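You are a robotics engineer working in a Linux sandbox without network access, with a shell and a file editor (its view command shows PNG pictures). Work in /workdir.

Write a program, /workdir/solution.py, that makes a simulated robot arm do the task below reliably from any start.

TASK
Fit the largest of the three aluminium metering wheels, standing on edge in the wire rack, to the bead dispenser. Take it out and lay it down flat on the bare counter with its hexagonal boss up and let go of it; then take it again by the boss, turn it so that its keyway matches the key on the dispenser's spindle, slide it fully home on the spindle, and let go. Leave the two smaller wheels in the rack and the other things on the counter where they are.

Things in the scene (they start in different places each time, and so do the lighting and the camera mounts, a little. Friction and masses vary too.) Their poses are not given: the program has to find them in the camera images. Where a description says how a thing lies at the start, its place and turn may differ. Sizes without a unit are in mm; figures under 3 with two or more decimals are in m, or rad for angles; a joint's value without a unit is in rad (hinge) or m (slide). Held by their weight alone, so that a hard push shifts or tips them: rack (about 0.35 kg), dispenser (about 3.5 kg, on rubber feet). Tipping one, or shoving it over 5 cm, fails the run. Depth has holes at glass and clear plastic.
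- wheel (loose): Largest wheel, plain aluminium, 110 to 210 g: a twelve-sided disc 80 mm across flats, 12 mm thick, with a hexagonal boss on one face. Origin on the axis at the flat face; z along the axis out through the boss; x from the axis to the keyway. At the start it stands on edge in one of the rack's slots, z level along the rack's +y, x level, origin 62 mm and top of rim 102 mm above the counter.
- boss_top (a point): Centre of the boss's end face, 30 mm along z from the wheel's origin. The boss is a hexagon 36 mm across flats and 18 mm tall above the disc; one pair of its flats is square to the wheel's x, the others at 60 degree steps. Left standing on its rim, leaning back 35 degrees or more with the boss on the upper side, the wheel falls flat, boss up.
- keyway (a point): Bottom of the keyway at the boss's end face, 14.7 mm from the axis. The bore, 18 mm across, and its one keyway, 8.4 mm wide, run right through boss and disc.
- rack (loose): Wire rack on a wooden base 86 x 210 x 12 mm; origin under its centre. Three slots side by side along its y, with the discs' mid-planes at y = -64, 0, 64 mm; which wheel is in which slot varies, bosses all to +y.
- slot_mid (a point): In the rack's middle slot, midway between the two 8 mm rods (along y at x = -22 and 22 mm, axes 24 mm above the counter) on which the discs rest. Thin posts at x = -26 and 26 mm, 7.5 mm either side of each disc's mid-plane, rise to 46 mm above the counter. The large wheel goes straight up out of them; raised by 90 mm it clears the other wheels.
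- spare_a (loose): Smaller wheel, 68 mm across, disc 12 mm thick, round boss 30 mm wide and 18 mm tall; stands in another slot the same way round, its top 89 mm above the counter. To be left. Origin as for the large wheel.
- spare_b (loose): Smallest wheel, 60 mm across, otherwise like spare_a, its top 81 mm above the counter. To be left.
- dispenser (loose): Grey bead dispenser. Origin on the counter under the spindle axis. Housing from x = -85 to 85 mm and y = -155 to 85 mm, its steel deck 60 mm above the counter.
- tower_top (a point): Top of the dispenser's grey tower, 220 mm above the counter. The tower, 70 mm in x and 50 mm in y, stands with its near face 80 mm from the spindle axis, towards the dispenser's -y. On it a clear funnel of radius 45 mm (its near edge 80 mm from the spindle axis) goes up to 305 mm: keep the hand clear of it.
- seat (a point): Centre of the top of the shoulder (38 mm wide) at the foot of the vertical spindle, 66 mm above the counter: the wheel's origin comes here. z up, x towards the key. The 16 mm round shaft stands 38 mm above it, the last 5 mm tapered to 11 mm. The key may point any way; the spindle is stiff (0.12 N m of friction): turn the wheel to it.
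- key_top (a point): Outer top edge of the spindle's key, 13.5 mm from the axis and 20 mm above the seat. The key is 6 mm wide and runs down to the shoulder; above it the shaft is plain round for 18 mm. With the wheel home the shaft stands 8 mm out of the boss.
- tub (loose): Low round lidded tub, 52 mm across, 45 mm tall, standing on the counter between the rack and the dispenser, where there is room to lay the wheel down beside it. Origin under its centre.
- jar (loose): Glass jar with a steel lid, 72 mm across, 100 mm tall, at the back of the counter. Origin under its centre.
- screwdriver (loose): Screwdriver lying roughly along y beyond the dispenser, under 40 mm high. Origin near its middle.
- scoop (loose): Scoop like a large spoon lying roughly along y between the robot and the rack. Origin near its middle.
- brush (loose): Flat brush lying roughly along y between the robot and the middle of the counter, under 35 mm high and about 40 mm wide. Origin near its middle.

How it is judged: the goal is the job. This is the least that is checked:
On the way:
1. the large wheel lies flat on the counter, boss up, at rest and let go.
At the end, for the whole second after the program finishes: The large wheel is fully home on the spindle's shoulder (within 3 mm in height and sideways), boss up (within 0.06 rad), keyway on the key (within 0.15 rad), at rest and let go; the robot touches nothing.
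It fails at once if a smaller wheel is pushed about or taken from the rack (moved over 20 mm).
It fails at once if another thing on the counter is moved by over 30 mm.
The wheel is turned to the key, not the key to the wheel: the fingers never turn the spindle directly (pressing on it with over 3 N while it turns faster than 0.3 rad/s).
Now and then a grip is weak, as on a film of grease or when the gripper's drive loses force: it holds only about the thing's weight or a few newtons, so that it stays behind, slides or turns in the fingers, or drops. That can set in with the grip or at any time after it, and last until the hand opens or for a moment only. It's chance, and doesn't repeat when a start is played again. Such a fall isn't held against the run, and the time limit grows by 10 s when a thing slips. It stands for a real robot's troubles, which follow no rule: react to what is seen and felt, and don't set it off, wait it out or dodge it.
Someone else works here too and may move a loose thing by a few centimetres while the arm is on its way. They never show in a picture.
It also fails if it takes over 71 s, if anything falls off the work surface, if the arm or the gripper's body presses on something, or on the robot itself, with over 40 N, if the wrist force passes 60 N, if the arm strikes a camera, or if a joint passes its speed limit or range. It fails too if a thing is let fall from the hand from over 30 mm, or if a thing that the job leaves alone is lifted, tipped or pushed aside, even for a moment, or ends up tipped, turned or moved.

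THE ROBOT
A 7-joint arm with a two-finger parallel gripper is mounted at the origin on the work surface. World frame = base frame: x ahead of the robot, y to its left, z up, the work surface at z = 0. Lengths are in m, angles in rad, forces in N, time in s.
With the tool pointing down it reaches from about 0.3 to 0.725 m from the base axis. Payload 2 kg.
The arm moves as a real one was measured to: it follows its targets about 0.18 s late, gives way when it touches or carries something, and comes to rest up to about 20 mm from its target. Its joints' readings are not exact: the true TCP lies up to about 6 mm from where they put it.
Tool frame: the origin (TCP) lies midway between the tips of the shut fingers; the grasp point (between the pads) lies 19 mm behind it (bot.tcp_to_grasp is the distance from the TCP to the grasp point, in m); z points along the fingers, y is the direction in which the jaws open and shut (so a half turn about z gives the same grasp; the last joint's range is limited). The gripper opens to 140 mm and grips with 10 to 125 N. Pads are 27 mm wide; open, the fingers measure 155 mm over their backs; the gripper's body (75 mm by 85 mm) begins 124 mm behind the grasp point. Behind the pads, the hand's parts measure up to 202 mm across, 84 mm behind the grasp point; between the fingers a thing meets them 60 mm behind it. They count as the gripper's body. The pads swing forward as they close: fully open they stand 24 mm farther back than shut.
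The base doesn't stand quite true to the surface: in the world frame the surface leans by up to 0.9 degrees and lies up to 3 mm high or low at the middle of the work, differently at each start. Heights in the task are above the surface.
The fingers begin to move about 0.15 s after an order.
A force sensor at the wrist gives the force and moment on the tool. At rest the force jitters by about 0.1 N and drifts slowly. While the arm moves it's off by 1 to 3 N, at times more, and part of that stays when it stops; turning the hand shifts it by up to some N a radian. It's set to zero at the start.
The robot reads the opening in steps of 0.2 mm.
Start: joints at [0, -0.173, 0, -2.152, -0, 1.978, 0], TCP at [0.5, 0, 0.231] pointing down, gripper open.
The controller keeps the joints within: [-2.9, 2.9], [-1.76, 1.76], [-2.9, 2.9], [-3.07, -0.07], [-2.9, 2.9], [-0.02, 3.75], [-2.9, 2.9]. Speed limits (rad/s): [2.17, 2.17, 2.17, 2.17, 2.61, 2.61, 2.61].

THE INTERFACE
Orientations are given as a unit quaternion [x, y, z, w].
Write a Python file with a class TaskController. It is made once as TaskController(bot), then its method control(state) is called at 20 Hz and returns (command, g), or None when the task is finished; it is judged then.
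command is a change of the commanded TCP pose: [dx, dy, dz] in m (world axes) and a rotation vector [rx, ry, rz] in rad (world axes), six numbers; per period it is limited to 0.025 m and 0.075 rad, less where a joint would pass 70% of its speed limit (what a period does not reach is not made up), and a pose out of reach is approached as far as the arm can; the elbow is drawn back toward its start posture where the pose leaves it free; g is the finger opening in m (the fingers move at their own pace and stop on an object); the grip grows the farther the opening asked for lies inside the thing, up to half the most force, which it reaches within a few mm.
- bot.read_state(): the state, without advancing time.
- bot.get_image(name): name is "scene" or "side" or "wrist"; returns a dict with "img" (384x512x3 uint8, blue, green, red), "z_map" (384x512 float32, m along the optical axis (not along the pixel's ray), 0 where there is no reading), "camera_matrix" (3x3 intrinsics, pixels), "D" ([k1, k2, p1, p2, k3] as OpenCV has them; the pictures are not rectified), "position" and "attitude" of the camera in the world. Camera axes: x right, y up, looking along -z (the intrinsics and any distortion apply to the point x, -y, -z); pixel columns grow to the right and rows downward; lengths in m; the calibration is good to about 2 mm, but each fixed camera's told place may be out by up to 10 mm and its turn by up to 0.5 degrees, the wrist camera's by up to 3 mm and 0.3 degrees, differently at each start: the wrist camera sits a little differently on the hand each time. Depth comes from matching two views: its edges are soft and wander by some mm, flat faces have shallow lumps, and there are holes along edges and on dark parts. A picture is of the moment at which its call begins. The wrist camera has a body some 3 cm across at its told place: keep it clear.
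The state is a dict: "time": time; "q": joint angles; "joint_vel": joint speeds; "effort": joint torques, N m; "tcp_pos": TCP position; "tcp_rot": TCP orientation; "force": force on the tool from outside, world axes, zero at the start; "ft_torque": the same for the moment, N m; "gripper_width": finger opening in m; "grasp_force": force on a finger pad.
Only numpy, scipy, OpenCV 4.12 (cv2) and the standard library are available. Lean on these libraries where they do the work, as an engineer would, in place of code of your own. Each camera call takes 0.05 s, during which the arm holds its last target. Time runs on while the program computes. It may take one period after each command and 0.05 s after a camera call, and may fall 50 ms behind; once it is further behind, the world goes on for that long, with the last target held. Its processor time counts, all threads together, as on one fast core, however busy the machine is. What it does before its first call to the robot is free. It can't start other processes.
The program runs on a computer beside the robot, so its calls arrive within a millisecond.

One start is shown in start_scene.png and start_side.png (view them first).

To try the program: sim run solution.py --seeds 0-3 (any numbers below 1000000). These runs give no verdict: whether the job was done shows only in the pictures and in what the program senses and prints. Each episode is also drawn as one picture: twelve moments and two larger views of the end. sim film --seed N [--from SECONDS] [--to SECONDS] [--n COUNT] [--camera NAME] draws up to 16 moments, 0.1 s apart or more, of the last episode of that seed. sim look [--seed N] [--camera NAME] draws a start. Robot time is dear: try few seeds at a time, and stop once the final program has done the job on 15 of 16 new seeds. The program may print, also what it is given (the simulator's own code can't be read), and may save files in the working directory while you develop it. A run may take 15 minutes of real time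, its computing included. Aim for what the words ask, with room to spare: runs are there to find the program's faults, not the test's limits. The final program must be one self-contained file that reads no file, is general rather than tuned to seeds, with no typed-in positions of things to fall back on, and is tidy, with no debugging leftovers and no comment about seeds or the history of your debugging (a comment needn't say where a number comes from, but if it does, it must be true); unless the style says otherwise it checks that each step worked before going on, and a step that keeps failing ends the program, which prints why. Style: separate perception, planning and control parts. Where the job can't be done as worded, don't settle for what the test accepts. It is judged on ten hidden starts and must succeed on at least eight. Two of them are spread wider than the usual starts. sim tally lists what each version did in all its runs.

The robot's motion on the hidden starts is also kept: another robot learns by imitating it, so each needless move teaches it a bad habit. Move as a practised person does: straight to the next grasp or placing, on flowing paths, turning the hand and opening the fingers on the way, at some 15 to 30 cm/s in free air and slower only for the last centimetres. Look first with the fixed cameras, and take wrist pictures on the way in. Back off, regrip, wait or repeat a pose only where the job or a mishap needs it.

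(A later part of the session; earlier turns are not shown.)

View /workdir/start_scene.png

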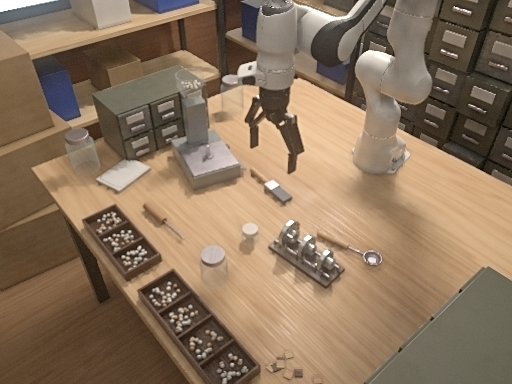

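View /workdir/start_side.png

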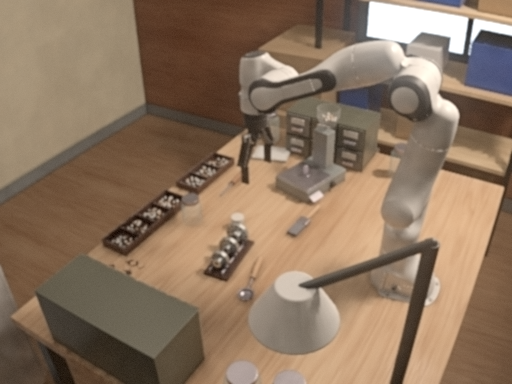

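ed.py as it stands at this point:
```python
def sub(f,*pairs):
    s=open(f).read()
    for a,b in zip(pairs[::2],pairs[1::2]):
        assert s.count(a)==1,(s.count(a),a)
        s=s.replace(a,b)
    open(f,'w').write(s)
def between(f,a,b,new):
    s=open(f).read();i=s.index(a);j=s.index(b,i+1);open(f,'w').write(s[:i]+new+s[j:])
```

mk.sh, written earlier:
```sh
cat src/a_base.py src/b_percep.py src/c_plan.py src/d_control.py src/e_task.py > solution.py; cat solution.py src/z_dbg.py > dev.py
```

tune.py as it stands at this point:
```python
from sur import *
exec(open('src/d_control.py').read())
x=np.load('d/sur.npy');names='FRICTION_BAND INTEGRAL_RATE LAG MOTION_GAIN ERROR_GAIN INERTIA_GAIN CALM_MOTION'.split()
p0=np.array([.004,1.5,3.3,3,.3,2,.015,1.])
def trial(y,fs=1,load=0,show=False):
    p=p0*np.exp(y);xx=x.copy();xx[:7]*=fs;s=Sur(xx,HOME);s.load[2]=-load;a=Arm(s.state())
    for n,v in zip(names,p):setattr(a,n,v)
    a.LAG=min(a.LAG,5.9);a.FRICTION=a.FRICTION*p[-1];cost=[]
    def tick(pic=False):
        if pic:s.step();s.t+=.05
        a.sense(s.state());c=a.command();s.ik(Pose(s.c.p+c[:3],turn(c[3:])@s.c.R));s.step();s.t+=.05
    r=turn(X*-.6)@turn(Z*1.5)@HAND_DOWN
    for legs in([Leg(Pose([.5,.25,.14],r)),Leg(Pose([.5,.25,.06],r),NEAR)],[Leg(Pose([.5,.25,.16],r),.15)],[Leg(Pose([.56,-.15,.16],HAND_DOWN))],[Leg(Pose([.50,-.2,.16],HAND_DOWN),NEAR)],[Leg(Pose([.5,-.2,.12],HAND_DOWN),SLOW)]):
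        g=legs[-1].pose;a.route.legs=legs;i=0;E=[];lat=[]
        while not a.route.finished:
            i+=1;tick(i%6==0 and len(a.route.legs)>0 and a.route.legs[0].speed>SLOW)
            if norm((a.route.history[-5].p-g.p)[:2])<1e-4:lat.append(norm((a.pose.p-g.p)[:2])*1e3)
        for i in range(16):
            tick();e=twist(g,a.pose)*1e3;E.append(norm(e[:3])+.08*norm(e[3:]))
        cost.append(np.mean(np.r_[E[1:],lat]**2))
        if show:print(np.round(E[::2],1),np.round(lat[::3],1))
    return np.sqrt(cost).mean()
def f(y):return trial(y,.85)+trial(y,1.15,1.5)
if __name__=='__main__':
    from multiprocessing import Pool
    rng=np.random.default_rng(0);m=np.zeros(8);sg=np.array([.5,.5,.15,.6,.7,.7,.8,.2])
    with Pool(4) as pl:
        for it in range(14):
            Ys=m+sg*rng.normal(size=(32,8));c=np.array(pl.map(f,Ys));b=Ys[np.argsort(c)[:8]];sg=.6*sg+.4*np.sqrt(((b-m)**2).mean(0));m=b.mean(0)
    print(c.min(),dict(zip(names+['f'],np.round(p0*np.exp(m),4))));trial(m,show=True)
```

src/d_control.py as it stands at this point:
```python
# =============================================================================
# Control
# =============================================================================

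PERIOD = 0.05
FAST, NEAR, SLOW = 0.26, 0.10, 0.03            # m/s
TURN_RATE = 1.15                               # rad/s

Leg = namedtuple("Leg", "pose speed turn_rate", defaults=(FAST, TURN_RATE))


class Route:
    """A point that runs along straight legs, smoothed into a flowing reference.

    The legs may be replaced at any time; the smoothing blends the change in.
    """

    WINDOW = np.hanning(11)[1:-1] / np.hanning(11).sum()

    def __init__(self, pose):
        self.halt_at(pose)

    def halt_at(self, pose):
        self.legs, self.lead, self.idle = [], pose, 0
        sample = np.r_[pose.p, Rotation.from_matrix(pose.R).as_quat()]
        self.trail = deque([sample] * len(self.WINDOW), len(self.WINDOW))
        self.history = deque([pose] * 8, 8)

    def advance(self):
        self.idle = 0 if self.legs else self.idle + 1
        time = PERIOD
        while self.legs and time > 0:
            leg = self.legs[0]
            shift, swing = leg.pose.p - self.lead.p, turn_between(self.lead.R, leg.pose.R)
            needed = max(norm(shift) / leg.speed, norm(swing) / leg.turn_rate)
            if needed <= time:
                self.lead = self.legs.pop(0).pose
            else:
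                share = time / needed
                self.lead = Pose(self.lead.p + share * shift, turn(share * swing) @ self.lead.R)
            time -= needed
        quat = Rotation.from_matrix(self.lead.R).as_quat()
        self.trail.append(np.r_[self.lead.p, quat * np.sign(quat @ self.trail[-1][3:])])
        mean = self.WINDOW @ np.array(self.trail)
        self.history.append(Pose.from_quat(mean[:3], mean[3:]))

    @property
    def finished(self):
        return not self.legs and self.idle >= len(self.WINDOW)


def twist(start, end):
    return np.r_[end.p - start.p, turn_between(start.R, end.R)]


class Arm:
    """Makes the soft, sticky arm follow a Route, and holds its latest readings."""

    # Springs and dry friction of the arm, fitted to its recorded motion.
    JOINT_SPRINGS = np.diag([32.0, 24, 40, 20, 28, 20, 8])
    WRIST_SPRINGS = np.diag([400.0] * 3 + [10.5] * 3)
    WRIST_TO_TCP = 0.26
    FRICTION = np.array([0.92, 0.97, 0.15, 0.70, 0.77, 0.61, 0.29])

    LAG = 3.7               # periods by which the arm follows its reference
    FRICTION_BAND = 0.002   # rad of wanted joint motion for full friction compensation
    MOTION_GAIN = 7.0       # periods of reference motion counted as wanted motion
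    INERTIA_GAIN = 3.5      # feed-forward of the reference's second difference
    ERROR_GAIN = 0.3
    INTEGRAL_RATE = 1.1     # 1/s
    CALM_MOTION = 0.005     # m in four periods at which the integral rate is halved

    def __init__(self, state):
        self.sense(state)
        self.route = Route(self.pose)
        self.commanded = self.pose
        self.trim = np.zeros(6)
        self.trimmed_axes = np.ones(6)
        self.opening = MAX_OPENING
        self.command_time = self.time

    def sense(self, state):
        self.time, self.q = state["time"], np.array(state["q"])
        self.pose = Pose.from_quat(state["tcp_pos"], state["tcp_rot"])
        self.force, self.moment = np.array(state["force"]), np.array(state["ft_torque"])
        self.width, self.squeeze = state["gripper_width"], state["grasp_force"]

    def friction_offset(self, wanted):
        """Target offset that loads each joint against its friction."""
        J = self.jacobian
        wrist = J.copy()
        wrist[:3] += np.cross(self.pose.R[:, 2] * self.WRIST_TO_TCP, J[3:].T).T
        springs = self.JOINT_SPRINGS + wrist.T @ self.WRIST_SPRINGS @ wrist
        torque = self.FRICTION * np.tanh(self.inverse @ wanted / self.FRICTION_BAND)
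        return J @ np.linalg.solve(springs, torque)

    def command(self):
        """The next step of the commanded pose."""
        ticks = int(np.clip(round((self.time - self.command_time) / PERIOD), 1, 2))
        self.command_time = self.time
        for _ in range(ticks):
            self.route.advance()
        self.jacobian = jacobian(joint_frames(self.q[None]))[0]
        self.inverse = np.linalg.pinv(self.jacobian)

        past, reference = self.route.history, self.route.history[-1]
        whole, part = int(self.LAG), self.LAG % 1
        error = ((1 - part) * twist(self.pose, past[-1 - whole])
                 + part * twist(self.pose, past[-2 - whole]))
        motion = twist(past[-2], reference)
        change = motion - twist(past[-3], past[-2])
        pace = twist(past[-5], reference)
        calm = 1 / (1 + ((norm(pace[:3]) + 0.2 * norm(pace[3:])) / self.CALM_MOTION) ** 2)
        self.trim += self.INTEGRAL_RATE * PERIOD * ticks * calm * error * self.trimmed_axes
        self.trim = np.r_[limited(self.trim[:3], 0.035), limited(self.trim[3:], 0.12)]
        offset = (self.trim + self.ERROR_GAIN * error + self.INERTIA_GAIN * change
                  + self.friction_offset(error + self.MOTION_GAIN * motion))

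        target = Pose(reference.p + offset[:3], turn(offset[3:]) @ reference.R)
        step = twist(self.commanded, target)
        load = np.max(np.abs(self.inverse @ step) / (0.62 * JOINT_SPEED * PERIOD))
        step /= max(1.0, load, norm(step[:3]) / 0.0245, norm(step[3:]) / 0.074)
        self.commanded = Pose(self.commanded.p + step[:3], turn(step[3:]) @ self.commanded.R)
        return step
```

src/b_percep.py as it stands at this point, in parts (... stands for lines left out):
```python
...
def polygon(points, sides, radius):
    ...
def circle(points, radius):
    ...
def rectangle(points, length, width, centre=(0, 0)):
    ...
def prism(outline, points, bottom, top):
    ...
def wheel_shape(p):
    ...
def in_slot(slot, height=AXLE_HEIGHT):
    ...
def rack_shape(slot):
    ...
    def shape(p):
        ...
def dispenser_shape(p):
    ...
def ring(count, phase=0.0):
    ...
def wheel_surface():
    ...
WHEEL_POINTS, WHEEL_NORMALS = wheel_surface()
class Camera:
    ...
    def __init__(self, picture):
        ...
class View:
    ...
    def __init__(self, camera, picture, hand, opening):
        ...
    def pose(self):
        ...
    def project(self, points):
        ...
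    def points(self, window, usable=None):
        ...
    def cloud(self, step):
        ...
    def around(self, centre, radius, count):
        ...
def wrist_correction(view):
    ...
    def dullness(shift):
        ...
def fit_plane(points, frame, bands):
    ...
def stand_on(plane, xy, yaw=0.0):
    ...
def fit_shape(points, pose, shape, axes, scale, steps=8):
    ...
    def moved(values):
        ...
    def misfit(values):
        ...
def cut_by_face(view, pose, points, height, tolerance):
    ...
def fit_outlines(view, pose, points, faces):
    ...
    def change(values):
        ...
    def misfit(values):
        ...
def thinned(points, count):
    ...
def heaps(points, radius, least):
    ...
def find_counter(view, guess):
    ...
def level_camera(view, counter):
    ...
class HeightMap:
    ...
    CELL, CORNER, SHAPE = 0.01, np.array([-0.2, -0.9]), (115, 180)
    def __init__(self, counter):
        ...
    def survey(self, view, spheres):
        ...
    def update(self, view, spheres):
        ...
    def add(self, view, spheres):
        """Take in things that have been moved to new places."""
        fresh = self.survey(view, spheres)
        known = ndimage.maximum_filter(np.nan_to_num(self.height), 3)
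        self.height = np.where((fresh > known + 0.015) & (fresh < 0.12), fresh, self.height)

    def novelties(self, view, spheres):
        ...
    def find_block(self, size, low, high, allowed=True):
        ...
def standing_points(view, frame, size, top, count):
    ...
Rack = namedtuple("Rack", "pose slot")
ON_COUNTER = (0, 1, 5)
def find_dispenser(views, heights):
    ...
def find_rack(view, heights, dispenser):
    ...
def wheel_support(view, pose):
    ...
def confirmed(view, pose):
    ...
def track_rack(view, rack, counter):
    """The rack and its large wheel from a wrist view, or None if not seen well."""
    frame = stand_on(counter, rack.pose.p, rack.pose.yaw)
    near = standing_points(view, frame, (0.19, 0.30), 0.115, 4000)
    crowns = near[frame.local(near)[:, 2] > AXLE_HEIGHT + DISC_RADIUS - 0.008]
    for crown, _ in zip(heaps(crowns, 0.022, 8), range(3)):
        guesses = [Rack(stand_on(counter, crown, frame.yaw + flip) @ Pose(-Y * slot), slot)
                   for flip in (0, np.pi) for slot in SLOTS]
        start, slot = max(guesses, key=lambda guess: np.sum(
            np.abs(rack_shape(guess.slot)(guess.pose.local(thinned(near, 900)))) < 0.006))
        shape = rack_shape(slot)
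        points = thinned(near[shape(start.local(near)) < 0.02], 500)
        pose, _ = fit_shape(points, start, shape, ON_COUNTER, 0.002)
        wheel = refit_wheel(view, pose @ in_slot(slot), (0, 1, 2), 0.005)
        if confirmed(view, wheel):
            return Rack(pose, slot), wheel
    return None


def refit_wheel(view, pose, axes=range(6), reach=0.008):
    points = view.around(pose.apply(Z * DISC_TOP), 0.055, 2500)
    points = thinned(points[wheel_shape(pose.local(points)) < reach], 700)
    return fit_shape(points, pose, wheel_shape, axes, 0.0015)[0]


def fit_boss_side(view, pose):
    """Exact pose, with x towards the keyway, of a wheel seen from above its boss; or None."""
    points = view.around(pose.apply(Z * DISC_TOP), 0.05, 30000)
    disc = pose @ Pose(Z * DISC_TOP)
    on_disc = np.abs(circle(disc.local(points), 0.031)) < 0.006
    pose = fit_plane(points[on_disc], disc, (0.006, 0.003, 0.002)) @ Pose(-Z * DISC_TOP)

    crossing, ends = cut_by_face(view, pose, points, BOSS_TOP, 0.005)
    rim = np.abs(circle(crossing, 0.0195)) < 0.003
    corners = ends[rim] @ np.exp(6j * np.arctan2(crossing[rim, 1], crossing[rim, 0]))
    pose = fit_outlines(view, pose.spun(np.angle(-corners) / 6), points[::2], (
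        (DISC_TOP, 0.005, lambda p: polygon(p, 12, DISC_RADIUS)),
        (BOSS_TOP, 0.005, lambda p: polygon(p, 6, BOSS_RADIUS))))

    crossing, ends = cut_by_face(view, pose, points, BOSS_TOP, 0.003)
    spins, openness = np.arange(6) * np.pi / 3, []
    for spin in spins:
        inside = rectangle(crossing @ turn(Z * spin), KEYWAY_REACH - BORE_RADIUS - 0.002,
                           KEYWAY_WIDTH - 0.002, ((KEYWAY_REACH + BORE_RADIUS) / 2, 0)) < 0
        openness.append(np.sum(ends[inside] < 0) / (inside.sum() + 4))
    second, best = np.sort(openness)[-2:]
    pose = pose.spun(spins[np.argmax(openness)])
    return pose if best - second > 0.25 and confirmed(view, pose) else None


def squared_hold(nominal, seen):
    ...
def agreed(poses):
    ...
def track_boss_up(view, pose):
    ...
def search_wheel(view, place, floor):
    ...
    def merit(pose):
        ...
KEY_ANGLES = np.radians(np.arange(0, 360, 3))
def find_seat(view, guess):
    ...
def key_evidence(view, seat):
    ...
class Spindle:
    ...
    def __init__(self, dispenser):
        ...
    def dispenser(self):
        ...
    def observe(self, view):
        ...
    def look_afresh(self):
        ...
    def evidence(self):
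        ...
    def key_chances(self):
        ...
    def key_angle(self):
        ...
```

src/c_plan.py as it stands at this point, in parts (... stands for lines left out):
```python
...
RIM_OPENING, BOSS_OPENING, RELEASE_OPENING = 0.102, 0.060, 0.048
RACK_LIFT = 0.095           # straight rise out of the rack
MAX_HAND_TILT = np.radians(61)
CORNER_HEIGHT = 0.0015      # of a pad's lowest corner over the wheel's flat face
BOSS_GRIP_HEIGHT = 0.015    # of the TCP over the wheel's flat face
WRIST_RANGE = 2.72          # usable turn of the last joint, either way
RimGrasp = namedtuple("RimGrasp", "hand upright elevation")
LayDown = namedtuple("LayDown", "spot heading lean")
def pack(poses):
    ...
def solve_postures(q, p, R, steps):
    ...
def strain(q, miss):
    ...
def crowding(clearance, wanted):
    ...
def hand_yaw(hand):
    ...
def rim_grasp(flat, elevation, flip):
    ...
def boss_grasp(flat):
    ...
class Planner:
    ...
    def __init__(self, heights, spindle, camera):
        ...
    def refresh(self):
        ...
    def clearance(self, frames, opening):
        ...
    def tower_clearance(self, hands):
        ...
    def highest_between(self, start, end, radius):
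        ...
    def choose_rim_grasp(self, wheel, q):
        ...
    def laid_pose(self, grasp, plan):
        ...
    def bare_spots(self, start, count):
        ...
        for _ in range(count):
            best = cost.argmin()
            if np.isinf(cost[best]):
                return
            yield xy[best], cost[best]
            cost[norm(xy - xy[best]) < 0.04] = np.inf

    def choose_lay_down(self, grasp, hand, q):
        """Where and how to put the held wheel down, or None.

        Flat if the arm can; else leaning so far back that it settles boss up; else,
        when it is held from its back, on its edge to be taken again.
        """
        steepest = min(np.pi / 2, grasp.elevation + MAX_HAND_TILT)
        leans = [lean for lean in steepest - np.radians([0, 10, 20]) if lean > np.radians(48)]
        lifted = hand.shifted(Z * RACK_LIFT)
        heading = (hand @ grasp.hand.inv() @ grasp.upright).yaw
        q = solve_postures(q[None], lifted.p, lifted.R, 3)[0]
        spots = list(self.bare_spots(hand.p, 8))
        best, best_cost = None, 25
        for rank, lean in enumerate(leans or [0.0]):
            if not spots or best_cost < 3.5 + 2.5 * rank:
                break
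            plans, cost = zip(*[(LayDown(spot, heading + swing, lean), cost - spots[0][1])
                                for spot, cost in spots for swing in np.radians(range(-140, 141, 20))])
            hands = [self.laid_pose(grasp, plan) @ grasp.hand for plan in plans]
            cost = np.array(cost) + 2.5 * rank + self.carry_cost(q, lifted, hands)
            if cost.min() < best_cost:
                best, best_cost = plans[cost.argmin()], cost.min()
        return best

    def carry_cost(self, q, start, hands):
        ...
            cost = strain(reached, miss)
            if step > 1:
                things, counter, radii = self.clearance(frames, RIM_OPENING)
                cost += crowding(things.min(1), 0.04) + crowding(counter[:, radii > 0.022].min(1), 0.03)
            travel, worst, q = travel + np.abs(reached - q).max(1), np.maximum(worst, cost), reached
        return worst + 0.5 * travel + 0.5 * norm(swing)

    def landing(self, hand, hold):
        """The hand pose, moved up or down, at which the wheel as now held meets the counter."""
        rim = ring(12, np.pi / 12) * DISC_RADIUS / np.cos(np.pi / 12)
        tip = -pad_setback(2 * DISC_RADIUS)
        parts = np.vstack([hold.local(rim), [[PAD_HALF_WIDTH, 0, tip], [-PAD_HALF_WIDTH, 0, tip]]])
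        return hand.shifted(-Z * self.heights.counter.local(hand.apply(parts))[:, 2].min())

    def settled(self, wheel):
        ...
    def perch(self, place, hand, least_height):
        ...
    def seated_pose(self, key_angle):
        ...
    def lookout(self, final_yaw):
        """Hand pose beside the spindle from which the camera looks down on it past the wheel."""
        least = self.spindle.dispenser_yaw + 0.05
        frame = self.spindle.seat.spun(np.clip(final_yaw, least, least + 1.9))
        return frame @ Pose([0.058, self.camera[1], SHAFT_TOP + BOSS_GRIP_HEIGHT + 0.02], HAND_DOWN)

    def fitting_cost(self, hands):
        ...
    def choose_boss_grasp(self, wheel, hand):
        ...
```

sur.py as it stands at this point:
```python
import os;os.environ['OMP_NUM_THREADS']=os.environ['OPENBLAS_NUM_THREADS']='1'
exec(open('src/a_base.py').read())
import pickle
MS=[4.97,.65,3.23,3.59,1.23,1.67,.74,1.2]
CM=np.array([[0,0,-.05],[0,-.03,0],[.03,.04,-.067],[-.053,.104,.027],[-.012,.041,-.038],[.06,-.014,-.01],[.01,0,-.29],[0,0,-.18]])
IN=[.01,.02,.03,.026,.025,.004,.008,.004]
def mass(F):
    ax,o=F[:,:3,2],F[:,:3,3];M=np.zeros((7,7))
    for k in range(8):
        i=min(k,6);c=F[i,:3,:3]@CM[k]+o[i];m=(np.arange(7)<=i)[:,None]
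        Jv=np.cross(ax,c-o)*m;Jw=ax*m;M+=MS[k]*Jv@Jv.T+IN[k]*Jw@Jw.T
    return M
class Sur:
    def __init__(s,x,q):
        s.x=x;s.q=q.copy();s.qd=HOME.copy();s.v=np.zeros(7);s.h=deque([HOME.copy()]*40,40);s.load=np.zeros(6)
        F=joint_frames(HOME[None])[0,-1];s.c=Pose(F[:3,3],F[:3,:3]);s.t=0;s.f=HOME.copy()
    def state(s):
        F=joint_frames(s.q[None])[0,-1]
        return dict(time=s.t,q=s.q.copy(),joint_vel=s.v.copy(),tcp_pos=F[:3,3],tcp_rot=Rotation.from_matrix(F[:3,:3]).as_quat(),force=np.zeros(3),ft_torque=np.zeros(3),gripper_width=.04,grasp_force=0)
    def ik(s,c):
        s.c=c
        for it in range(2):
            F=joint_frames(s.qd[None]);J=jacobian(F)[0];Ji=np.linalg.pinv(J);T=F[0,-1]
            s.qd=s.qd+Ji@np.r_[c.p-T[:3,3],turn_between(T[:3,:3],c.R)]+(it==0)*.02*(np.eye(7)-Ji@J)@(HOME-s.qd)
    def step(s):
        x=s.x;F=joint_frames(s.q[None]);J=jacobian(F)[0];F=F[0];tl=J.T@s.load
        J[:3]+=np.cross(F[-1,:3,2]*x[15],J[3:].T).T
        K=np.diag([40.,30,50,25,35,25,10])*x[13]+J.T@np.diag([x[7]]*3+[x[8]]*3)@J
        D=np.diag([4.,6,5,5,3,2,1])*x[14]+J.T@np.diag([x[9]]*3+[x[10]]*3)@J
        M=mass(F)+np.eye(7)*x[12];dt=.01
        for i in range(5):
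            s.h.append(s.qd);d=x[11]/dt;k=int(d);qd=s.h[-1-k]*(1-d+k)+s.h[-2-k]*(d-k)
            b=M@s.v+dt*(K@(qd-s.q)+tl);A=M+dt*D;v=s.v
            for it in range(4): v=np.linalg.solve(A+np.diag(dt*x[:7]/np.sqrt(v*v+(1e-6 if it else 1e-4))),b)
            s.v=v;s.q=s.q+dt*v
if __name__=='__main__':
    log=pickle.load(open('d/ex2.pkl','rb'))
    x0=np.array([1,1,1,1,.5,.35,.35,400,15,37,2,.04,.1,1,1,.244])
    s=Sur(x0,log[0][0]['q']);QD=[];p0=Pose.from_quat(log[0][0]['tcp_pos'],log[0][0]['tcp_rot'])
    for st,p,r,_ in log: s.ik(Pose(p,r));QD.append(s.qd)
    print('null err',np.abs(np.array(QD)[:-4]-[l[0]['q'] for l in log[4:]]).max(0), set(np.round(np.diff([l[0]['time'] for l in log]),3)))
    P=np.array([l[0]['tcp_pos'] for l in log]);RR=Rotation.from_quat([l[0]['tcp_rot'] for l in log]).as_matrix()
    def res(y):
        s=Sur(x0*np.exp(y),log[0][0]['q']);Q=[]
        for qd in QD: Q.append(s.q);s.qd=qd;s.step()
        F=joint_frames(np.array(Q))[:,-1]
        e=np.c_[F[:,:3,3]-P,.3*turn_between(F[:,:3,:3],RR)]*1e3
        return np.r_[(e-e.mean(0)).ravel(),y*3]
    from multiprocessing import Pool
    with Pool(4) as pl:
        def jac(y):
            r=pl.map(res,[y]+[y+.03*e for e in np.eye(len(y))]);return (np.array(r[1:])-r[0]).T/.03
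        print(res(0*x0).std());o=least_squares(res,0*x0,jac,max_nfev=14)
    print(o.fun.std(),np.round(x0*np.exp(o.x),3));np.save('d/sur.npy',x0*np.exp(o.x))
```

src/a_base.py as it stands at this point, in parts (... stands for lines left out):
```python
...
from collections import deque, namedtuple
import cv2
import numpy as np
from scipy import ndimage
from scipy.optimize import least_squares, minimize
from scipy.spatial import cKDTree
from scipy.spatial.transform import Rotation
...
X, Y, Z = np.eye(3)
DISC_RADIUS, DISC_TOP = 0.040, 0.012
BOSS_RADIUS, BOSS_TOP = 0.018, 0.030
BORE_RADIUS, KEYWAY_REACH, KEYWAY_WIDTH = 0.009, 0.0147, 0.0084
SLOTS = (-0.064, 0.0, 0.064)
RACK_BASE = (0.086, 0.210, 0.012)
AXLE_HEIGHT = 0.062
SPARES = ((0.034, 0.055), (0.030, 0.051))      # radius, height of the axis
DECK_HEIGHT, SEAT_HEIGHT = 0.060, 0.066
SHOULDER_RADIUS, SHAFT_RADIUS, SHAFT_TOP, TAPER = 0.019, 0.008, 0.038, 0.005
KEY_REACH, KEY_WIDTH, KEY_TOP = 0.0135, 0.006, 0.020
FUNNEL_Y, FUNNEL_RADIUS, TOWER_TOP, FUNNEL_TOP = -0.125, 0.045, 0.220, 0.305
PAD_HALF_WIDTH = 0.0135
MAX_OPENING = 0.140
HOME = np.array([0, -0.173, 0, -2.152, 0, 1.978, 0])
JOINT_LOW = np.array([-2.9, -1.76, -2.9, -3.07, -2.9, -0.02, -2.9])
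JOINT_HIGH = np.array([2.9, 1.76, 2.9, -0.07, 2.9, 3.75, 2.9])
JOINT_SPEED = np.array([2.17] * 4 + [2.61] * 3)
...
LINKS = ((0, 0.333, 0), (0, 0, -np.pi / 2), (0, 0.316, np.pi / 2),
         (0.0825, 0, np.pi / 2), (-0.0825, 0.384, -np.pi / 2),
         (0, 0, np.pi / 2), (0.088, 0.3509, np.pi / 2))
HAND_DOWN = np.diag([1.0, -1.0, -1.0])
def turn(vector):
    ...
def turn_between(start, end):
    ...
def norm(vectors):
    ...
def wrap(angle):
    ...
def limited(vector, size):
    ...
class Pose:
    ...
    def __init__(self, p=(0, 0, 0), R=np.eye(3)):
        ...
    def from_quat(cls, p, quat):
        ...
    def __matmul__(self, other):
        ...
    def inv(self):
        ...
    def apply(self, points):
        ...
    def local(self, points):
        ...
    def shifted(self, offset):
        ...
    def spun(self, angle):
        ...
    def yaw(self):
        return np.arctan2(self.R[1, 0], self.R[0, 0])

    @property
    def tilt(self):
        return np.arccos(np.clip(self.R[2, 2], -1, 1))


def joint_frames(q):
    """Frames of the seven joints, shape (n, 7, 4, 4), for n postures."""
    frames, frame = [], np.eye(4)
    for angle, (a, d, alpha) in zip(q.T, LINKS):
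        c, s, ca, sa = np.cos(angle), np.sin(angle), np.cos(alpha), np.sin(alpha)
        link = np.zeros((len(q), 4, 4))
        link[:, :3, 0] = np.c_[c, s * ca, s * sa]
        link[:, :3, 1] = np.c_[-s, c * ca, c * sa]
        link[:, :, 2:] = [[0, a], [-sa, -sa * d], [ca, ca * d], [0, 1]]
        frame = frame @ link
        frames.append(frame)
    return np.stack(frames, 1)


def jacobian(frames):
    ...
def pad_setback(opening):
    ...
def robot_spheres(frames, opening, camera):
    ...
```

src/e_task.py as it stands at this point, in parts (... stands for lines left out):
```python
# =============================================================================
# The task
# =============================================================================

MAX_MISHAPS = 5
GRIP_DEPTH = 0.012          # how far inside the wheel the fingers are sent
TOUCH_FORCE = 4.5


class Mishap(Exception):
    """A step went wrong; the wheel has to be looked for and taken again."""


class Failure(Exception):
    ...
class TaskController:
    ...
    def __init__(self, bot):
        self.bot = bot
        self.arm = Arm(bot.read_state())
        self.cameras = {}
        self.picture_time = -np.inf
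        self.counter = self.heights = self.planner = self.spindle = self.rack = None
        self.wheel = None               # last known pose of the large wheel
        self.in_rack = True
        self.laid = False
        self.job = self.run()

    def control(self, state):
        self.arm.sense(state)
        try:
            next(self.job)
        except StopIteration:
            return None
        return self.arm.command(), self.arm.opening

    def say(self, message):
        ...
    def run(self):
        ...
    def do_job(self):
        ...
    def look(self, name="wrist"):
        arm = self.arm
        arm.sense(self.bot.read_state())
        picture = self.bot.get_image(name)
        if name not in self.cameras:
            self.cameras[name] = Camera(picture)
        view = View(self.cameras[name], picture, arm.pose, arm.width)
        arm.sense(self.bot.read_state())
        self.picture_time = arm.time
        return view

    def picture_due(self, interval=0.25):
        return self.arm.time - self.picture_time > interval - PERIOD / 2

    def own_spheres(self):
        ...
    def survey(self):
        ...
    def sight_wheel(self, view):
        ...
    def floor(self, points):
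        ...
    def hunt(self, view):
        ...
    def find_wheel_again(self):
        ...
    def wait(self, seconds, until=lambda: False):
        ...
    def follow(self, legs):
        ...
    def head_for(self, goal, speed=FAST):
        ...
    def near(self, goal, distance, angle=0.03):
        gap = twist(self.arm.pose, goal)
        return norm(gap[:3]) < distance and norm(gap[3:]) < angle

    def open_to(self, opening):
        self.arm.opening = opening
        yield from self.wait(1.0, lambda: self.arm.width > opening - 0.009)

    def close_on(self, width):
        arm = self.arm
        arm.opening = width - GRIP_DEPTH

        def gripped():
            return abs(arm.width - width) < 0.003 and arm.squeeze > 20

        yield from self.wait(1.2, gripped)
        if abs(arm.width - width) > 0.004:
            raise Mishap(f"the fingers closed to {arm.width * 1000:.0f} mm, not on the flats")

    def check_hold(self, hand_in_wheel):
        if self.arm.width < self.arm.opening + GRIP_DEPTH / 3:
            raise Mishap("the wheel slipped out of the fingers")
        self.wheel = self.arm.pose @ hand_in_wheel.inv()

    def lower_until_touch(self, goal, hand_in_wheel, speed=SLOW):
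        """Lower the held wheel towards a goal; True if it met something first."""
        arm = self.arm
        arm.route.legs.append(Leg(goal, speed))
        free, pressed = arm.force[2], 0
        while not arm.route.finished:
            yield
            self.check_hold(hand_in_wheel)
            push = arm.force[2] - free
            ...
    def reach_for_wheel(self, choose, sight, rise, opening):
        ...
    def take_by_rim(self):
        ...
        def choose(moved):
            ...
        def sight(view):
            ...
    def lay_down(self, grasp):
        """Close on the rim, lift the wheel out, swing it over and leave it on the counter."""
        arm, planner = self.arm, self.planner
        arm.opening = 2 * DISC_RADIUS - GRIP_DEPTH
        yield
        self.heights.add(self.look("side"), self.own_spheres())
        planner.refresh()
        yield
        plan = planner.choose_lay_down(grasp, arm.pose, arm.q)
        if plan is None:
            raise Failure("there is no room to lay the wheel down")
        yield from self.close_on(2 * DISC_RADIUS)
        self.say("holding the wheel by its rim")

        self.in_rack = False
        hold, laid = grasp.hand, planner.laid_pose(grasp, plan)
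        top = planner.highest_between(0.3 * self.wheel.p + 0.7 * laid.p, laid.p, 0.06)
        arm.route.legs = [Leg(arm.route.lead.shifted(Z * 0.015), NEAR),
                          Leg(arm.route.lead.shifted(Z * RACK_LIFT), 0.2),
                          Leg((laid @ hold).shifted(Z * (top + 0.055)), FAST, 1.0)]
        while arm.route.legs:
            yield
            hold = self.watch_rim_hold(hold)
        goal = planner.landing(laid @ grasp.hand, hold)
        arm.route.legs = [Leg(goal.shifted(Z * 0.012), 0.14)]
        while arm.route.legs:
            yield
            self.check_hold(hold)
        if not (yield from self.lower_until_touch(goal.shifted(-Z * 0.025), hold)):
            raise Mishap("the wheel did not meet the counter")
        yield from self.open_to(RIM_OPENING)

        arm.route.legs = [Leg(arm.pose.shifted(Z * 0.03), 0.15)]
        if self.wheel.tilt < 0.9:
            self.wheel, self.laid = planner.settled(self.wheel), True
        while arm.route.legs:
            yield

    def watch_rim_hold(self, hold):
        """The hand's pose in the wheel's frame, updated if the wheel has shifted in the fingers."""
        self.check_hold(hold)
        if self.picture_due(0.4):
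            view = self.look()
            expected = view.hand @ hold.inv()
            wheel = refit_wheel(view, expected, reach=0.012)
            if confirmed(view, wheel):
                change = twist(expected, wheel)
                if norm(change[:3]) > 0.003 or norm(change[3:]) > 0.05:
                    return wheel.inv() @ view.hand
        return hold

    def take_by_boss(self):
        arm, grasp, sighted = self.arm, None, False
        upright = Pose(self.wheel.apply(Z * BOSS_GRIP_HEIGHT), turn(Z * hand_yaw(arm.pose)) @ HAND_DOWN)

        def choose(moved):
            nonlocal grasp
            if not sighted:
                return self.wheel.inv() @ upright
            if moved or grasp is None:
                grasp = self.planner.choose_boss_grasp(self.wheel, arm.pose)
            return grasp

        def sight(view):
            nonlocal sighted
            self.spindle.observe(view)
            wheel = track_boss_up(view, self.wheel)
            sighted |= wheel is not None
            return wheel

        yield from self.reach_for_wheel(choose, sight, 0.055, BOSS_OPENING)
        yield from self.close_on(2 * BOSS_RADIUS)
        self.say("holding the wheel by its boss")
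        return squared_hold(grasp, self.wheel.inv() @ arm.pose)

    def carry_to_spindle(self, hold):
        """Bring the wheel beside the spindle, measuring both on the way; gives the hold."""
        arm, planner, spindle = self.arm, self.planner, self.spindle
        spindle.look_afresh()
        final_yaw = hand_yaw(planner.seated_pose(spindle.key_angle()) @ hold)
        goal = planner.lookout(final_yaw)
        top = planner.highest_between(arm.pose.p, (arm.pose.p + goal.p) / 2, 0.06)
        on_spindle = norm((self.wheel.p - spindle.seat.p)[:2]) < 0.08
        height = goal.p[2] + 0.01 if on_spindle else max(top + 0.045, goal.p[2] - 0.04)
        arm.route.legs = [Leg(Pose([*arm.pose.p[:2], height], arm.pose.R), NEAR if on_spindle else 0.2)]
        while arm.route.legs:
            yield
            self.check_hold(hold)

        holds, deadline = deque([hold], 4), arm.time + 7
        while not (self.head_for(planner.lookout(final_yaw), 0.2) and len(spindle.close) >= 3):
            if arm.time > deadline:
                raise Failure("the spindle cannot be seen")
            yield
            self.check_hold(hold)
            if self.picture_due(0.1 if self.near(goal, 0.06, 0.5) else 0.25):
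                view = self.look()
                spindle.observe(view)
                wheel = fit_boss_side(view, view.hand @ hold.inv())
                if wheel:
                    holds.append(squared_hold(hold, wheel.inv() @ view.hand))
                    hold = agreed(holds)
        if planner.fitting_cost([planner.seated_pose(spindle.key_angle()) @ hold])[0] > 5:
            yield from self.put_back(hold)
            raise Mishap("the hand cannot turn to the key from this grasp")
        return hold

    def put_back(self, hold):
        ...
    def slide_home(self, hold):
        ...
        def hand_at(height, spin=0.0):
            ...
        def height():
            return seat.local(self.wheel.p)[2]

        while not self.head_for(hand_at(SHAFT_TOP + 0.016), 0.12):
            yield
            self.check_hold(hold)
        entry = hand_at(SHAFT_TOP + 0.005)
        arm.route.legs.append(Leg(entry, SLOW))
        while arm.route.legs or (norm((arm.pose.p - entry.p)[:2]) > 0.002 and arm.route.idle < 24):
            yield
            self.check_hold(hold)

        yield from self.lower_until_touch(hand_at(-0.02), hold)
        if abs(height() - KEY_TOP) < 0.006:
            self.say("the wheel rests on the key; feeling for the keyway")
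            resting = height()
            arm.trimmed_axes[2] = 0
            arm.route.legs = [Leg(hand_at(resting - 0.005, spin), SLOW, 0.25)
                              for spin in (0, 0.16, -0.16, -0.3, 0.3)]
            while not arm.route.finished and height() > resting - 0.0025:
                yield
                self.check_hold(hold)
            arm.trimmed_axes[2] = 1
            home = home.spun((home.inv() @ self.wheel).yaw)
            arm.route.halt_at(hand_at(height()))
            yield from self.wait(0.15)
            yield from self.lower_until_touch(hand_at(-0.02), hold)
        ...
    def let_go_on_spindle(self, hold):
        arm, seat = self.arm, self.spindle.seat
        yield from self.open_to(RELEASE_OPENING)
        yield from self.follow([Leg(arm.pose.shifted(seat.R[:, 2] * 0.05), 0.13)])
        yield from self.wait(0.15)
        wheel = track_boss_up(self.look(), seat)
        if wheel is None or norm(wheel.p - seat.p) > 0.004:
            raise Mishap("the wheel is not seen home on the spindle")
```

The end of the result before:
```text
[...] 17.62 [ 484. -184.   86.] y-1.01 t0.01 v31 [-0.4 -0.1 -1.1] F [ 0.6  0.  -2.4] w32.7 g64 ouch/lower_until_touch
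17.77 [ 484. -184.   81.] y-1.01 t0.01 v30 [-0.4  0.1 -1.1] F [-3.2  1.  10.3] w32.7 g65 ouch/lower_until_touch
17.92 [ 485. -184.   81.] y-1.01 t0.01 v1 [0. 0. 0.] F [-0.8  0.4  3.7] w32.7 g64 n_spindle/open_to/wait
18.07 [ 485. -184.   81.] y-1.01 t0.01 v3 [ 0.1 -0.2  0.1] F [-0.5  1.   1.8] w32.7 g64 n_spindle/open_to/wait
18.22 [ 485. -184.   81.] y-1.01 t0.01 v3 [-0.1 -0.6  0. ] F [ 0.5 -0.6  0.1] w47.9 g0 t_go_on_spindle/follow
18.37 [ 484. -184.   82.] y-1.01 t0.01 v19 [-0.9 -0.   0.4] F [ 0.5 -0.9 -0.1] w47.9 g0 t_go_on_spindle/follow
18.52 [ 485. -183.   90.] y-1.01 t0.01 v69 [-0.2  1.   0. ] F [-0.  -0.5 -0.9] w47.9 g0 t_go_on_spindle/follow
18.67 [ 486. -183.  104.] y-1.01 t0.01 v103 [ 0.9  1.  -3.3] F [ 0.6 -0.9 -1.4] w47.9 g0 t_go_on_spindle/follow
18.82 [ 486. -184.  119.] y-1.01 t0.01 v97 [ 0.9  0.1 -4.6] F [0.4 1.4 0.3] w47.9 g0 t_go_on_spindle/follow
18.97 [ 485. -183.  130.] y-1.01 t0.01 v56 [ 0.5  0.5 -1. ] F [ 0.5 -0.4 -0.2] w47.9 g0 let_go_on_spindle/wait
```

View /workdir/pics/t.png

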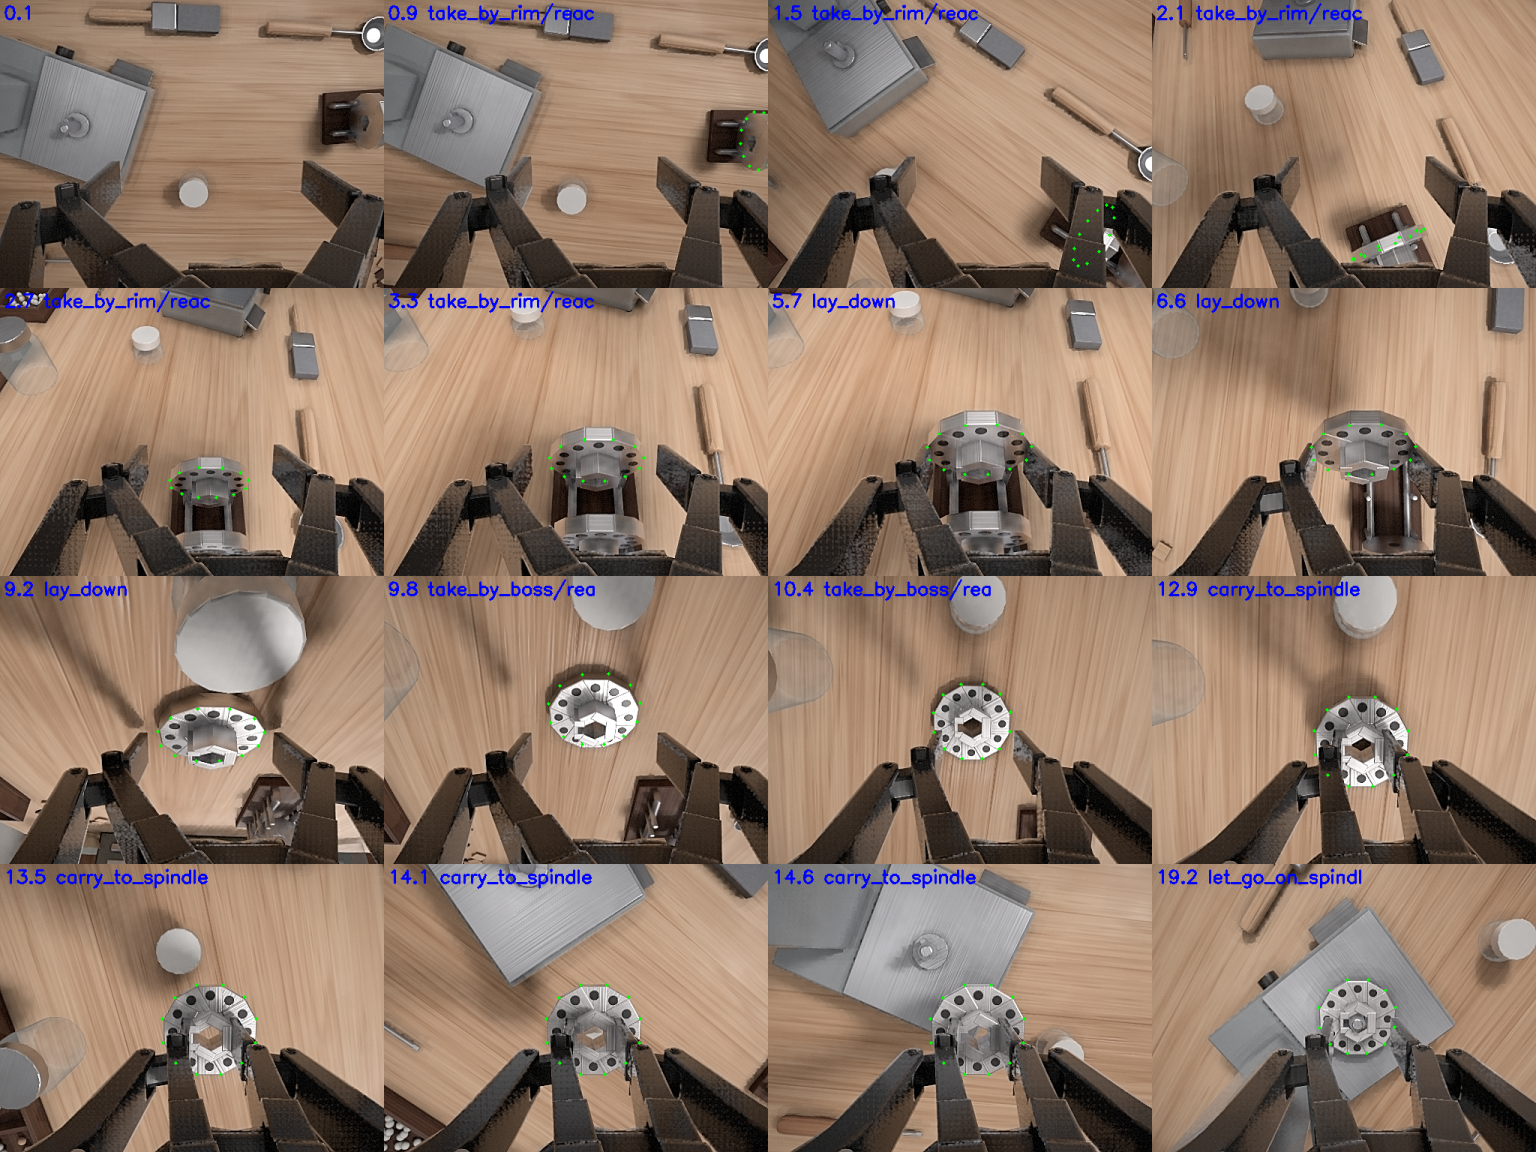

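```bash
cd /workdir; python3 - <<'E'
from ed import *
sub('src/d_control.py','TURN_RATE = 1.15 ','TURN_RATE = 1.05 ',
'''        self.command_time = self.time

    def sense''','''        self.command_time = self.time
        self.picture_ahead = False      # the next target will be held for two periods

    def sense''',
'''        torque = self.FRICTION * np.tanh(self.inverse @ wanted / self.FRICTION_BAND)
''','''        torque = self.FRICTION * np.tanh(self.inverse @ wanted / self.FRICTION_BAND)
        torque *= self.RESTING_SHARE if self.route.finished else 1
''','''    MOTION_GAIN =''','''    RESTING_SHARE = 0.7     # of that compensation at rest, so that the arm does not hunt
    MOTION_GAIN =''',
'''self.MOTION_GAIN * motion))
''','''self.MOTION_GAIN * motion)
                  + self.picture_ahead * motion / 2)
''')
sub('src/b_percep.py','''        start, slot = max(guesses, key=lambda guess: np.sum(
            np.abs(rack_shape(guess.slot)(guess.pose.local(thinned(near, 900)))) < 0.006))
''','''        votes = np.array([np.mean(np.abs(rack_shape(slot)(start.local(thinned(near, 900)))) < 0.006)
                          for start, slot in guesses])
        votes[SLOTS.index(rack.slot)] += 0.08
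        start, slot = guesses[votes.argmax()]
''','''        """Take in things that have been moved to new places."""''','''        """Take in things that have been moved to new places; True if there are any."""''',
'''        self.height = np.where((fresh > known + 0.015) & (fresh < 0.12), fresh, self.height)
''','''        new = (fresh > known + 0.015) & (fresh < 0.12)
        self.height[new] = fresh[new]
        return new.any()
''')
sub('src/c_plan.py','''    def landing(''','''    def still_clear(self, grasp, plan, q):
        """Whether a planned lay-down still has room for the wheel and the hand."""
        hand = self.laid_pose(grasp, plan) @ grasp.hand
        frames = solve_postures(q[None], hand.p, hand.R, 8)[1]
        cell = ((plan.spot - self.heights.CORNER) / self.heights.CELL).astype(int)
        return (self.bare_radius[tuple(cell)] > 0.052
                and self.clearance(frames, RIM_OPENING)[0].min() > 0.008)

    def swing_path(self, start, end, hold):
        """Hand poses from start to above end that keep the held wheel over all beneath it."""
        move = twist(start, end.shifted(Z * 0.05))
        path, floor = [], 0.0
        for share in np.linspace(1, 0.2, 5):
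            hand = Pose(start.p + share * move[:3], turn(share * move[3:]) @ start.R)
            centre = (hand @ hold.inv()).p
            beneath = self.tops[norm(self.heights.xy - centre[:2]) < 0.075].max(initial=0)
            floor = max(floor, hand.p[2], self.landing(hand, hold).p[2] + min(beneath, 0.12) + 0.03)
            path.append(hand.shifted(Z * (floor - hand.p[2])))
        return path[::-1]

    def landing(''','BOSS_GRIP_HEIGHT + 0.02]','BOSS_GRIP_HEIGHT + 0.024]')
sub('src/d_control.py','''def twist(start, end):
    return np.r_[end.p - start.p, turn_between(start.R, end.R)]


''','')
sub('src/a_base.py','def joint_frames','''def twist(start, end):
    """Shift and rotation vector, in world axes, from one pose to another."""
    return np.r_[end.p - start.p, turn_between(start.R, end.R)]


def joint_frames''')
f='src/e_task.py'
sub(f,'GRIP_DEPTH = 0.012 ','GRIP_DEPTH = 0.016 ','TOUCH_FORCE = 4.5','PAD_GIVE = 0.0035           # by how much less a firm grip reads than the wheel measures\nTOUCH_FORCE = 4.5',
'''        self.picture_time = arm.time
''','''        self.picture_time, arm.picture_ahead = arm.time, False
''','''        return self.arm.time - self.picture_time > interval - PERIOD / 2
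''','''        """Whether to take a picture now; the arm is told one period ahead."""
        now = self.picture_announced
        self.arm.picture_ahead = self.arm.time - self.picture_time > interval - 1.5 * PERIOD
        return now
''','''        self.arm.sense(state)
        try:''','''        self.arm.sense(state)
        self.picture_announced, self.arm.picture_ahead = self.arm.picture_ahead, False
        try:''','''        self.picture_time = -np.inf
''','''        self.picture_time, self.picture_announced = -np.inf, False
        self.eye = None                 # place of the wrist camera on the hand
''','self.arm.opening + GRIP_DEPTH / 3','self.arm.opening + GRIP_DEPTH / 2',
'''        yield from self.wait(0.15)
        wheel = track''','''        wheel = track''','goal.p[2] - 0.04)','goal.p[2] - 0.03)')
between(f,'    def close_on','    def check_hold','''    def close_on(self, width):
        """Grip two flats that far apart; a grip that feels slack is taken once more."""
        arm = self.arm
        for last_try in (False, True):
            arm.opening, widths = width - GRIP_DEPTH, deque([np.inf], 3)

            def stopped():
                widths.append(arm.width)
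                still = arm.width < width + 0.006 and np.ptp(widths) < 0.0005
                return still or (arm.squeeze > 45 and arm.width < width)

            yield from self.wait(1.2, stopped)
            if not -2 * PAD_GIVE < arm.width - width < 0.0015:
                raise Mishap(f"the fingers closed to {arm.width * 1000:.0f} mm, not on the flats")
            if arm.squeeze > 15 or last_try:
                return
            self.say("the grip feels slack; gripping again")
            yield from self.open_to(width + 0.018)

''')
between(f,'        hold, laid = grasp.hand','        arm.route.legs = [Leg(goal.shifted(Z * 0.012), 0.14)]','''        goal, hold = yield from self.swing_over(grasp, plan)
''')
between(f,'    def watch_rim_hold','    def take_by_boss','''    def swing_over(self, grasp, plan):
        """Carry the wheel to above its place, watching both; gives the landing pose and the hold."""
        arm, planner, hold = self.arm, self.planner, grasp.hand

        def legs_from(start):
            end = planner.laid_pose(grasp, plan) @ grasp.hand
            return [Leg(hand, FAST, 0.95) for hand in planner.swing_path(start, end, hold)]

        lifted = arm.route.lead.shifted(Z * RACK_LIFT)
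        swing = legs_from(lifted)
        arm.route.legs = [Leg(arm.route.lead.shifted(Z * 0.015), NEAR), Leg(lifted, 0.2), *swing]
        while arm.route.legs:
            yield
            self.check_hold(hold)
            if not self.picture_due(0.4):
                continue
            view = self.look()
            hold = track_hold(view, hold)
            if len(arm.route.legs) <= len(swing) and self.heights.add(view, self.own_spheres()):
                planner.refresh()
                if not planner.still_clear(grasp, plan, arm.q):
                    self.say("something is in the way; choosing another place")
                    start = arm.route.lead.shifted(Z * (lifted.p[2] - arm.route.lead.p[2]))
                    plan = planner.choose_lay_down(grasp, start, arm.q) or plan
                    arm.route.legs = legs_from(start)
        return planner.landing(planner.laid_pose(grasp, plan) @ grasp.hand, hold), hold

''')
sub(f,'choose_lay_down(grasp, arm.pose, arm.q)','choose_lay_down(grasp, arm.pose.shifted(Z * RACK_LIFT), arm.q)')
sub('src/c_plan.py','def choose_lay_down(self, grasp, hand, q)','def choose_lay_down(self, grasp, lifted, q)','''        lifted = hand.shifted(Z * RACK_LIFT)
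        heading = (hand @''','''        heading = (lifted @''','bare_spots(hand.p, 8)','bare_spots(lifted.p, 8)')
sub('src/b_percep.py','def fit_boss_side(','''def track_hold(view, hold):
    """The hand's pose in the held wheel's frame, updated if the wheel has shifted in the fingers."""
    expected = view.hand @ hold.inv()
    wheel = refit_wheel(view, expected, reach=0.012)
    change = twist(expected, wheel)
    shifted = norm(change[:3]) > 0.003 or norm(change[3:]) > 0.05
    return wheel.inv() @ view.hand if shifted and confirmed(view, wheel) else hold


def fit_boss_side(''')
E
sh mk.sh; time sim run dev.py --seeds 2-9
```

```text
seed 2: ran (18.49 s, 0.54 s of it while the program computed)
  peaks (forces smoothed over 0.04 s; joint_speed as a share of its limit): {'wrist_N': 6.03, 'joint_speed': 0.64}; upsets: ['dispenser was moved 19 mm at 12.4 s']
  printed:
      3.8 s    slot -0.064 wheel [529.1 253.9  63.3] el 40 plan (array([565., 125.]), array([26.9, 90. ]))
      3.9 s  holding the wheel by its rim
      7.4 s    touch True F [0.2 0.1 3.4] h 0.9 tilt 0.024
      8.3 s    key -16 ev 4938 yaw now 2.04 grasp 1.01 final 0.24
     10.9 s  holding the wheel by its boss
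     16.0 s    touch True F [-1.1 -0.7  3.3] rel seat [0.3 0.1 0.2] yaw -0.001 tilt 0.002 key -4.5
     17.1 s  done: the wheel is home on the spindle
    d/r10294219.pkl
seed 3: ran (21.18 s, 0.53 s of it while the program computed)
  peaks (forces smoothed over 0.04 s; joint_speed as a share of its limit): {'wrist_N': 20.32, 'joint_speed': 0.7}; upsets: ['dispenser was moved 25 mm at 6.7 s']
  printed:
      3.9 s    slot 0.064 wheel [498.5 275.5  58.8] el 40 plan (array([435.,  35.]), array([-33.2,  90. ]))
      4.0 s  holding the wheel by its rim
      7.5 s    touch True F [-0.4 -2.1  7.5] h 2.9 tilt 0.030
      8.7 s    key 148 ev 3653 yaw now 1.02 grasp 0.99 final -2.13
     10.9 s  holding the wheel by its boss
     18.6 s    touch True F [-2.   0.2  3. ] rel seat [-0.9  0.1  0.6] yaw -0.002 tilt 0.006 key 141.7
     19.8 s  done: the wheel is home on the spindle
    d/r88353.pkl
seed 4: ran (22.39 s, 0.54 s of it while the program computed)
  peaks (forces smoothed over 0.04 s; joint_speed as a share of its limit): {'wrist_N': 8.31, 'joint_speed': 0.67}
  printed:
      3.9 s    slot 0.0 wheel [655.  126.7  63.5] el 30 plan (array([535., 245.]), array([-129.,   90.]))
      4.0 s  holding the wheel by its rim
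      8.2 s    touch True F [ 0.8 -0.2  3.8] h 2.5 tilt 0.016
      9.4 s    key 166 ev 3102 yaw now -0.69 grasp 0.39 final -0.78
     12.1 s  holding the wheel by its boss
     19.9 s    touch True F [-1.7  1.1  5.6] rel seat [-1.3 -0.2  0. ] yaw 0.004 tilt 0.006 key 160.2
     21.0 s  done: the wheel is home on the spindle
    d/r3962990.pkl
seed 5: ran (20.9 s, 0.55 s of it while the program computed)
  peaks (forces smoothed over 0.04 s; joint_speed as a share of its limit): {'wrist_N': 8.89, 'joint_speed': 0.65}
  printed:
      3.6 s    slot -0.064 wheel [451.2 299.3  63.4] el 35 plan (array([475.,  85.]), array([-154.5,   90. ]))
      3.7 s  holding the wheel by its rim
      7.9 s    touch True F [-3.7 -1.5  4.6] h 2.4 tilt 0.018
      9.1 s    key -74 ev 25 yaw now -1.14 grasp -1.16 final 0.28
     11.8 s  holding the wheel by its boss
     18.4 s    touch True F [-1.5  0.1  4. ] rel seat [ 0.5  1.2 -0.2] yaw -0.001 tilt 0.006 key -77.2
     19.5 s  done: the wheel is home on the spindle
    d/r83444.pkl
seed 6: ran (18.87 s, 0.53 s of it while the program computed)
  peaks (forces smoothed over 0.04 s; joint_speed as a share of its limit): {'wrist_N': 6.25, 'joint_speed': 0.61}
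  printed:
      4.1 s    slot -0.064 wheel [496.6 227.4  64.9] el 45 plan (array([475.,  85.]), array([20.7, 90. ]))
      4.2 s  holding the wheel by its rim
      7.7 s    touch True F [-1.8 -0.8  4.2] h 0.0 tilt 0.010
      8.6 s    key -119 ev 2425 yaw now 1.93 grasp 1.91 final -0.51
     10.6 s  holding the wheel by its boss
     16.4 s    touch True F [-1.9 -0.5  4.3] rel seat [0.3 0.9 0. ] yaw -0.002 tilt 0.002 key -124.9
     17.5 s  done: the wheel is home on the spindle
    d/r33036449.pkl
seed 7: ran (19.82 s, 0.47 s of it while the program computed)
  peaks (forces smoothed over 0.04 s; joint_speed as a share of its limit): {'wrist_N': 8.76, 'joint_speed': 0.7}
  printed:
      3.3 s    slot 0.064 wheel [614.9 215.7  65.5] el 20 plan (array([505., 285.]), array([-126.9,   81. ]))
      3.4 s  holding the wheel by its rim
      7.2 s    touch True F [-1.5 -0.3  4.8] h 6.9 tilt 0.151
      8.4 s    key -0 ev 0 yaw now -0.64 grasp -0.63 final 1.57
     10.4 s  holding the wheel by its boss
     17.4 s    touch True F [-1.8  0.4  2.9] rel seat [ 0.8 -0.8  0.5] yaw 0.001 tilt 0.009 key 22.2
     18.5 s  done: the wheel is home on the spindle
    d/r36350679.pkl
seed 8: ran (19.62 s, 0.42 s of it while the program computed)
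  peaks (forces smoothed over 0.04 s; joint_speed as a share of its limit): {'wrist_N': 10.64, 'joint_speed': 0.66}; upsets: ['dispenser was moved 16 mm at 6.3 s']
  printed:
      4.0 s    slot -0.064 wheel [530.8 152.6  60.7] el 40 plan (array([ 375., -345.]), array([-75.4,  90. ]))
      4.1 s  holding the wheel by its rim
      8.1 s    touch True F [0.2 1.2 4.3] h 1.1 tilt 0.018
      9.2 s    key -98 ev 1228 yaw now 0.30 grasp 0.28 final -0.14
     11.7 s  holding the wheel by its boss
     17.2 s    touch True F [-5.4  1.1  7.6] rel seat [-0.6  1.  -0. ] yaw -0.002 tilt 0.006 key -105.0
     18.3 s  done: the wheel is home on the spindle
    d/r46415432.pkl
seed 9: ran (23.91 s, 0.46 s of it while the program computed)
  peaks (forces smoothed over 0.04 s; joint_speed as a share of its limit): {'wrist_N': 6.24, 'joint_speed': 0.64}; upsets: ['dispenser was moved 22 mm at 15.8 s']
  printed:
      3.9 s    slot 0.0 wheel [612.8 165.   58.6] el 35 plan (array([495., 275.]), array([-130.1,   90. ]))
      4.0 s  holding the wheel by its rim
      8.2 s    touch True F [-0.3 -0.9  4.8] h 4.9 tilt 0.119
      9.4 s    key 81 ev 648 yaw now -0.70 grasp 0.35 final -2.25
     12.8 s  holding the wheel by its boss
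     21.4 s    touch True F [-2.7 -0.2  4.2] rel seat [ 0.7 -1.2  0. ] yaw 0.000 tilt 0.004 key 87.9
     22.6 s  done: the wheel is home on the spindle
    d/r65565670.pkl
seed 2 drawn, picture: /workdir/pics/film_22_2.png
seed 3 drawn, picture: /workdir/pics/film_22_3.png
seed 4 drawn, picture: /workdir/pics/film_22_4.png
seed 5 drawn, picture: /workdir/pics/film_22_5.png
seed 6 drawn, picture: /workdir/pics/film_22_6.png
seed 7 drawn, picture: /workdir/pics/film_22_7.png
seed 8 drawn, picture: /workdir/pics/film_22_8.png
seed 9 drawn, picture: /workdir/pics/film_22_9.png
8 run

real	1m45.366s
user	0m0.016s
sys	0m0.008s
```

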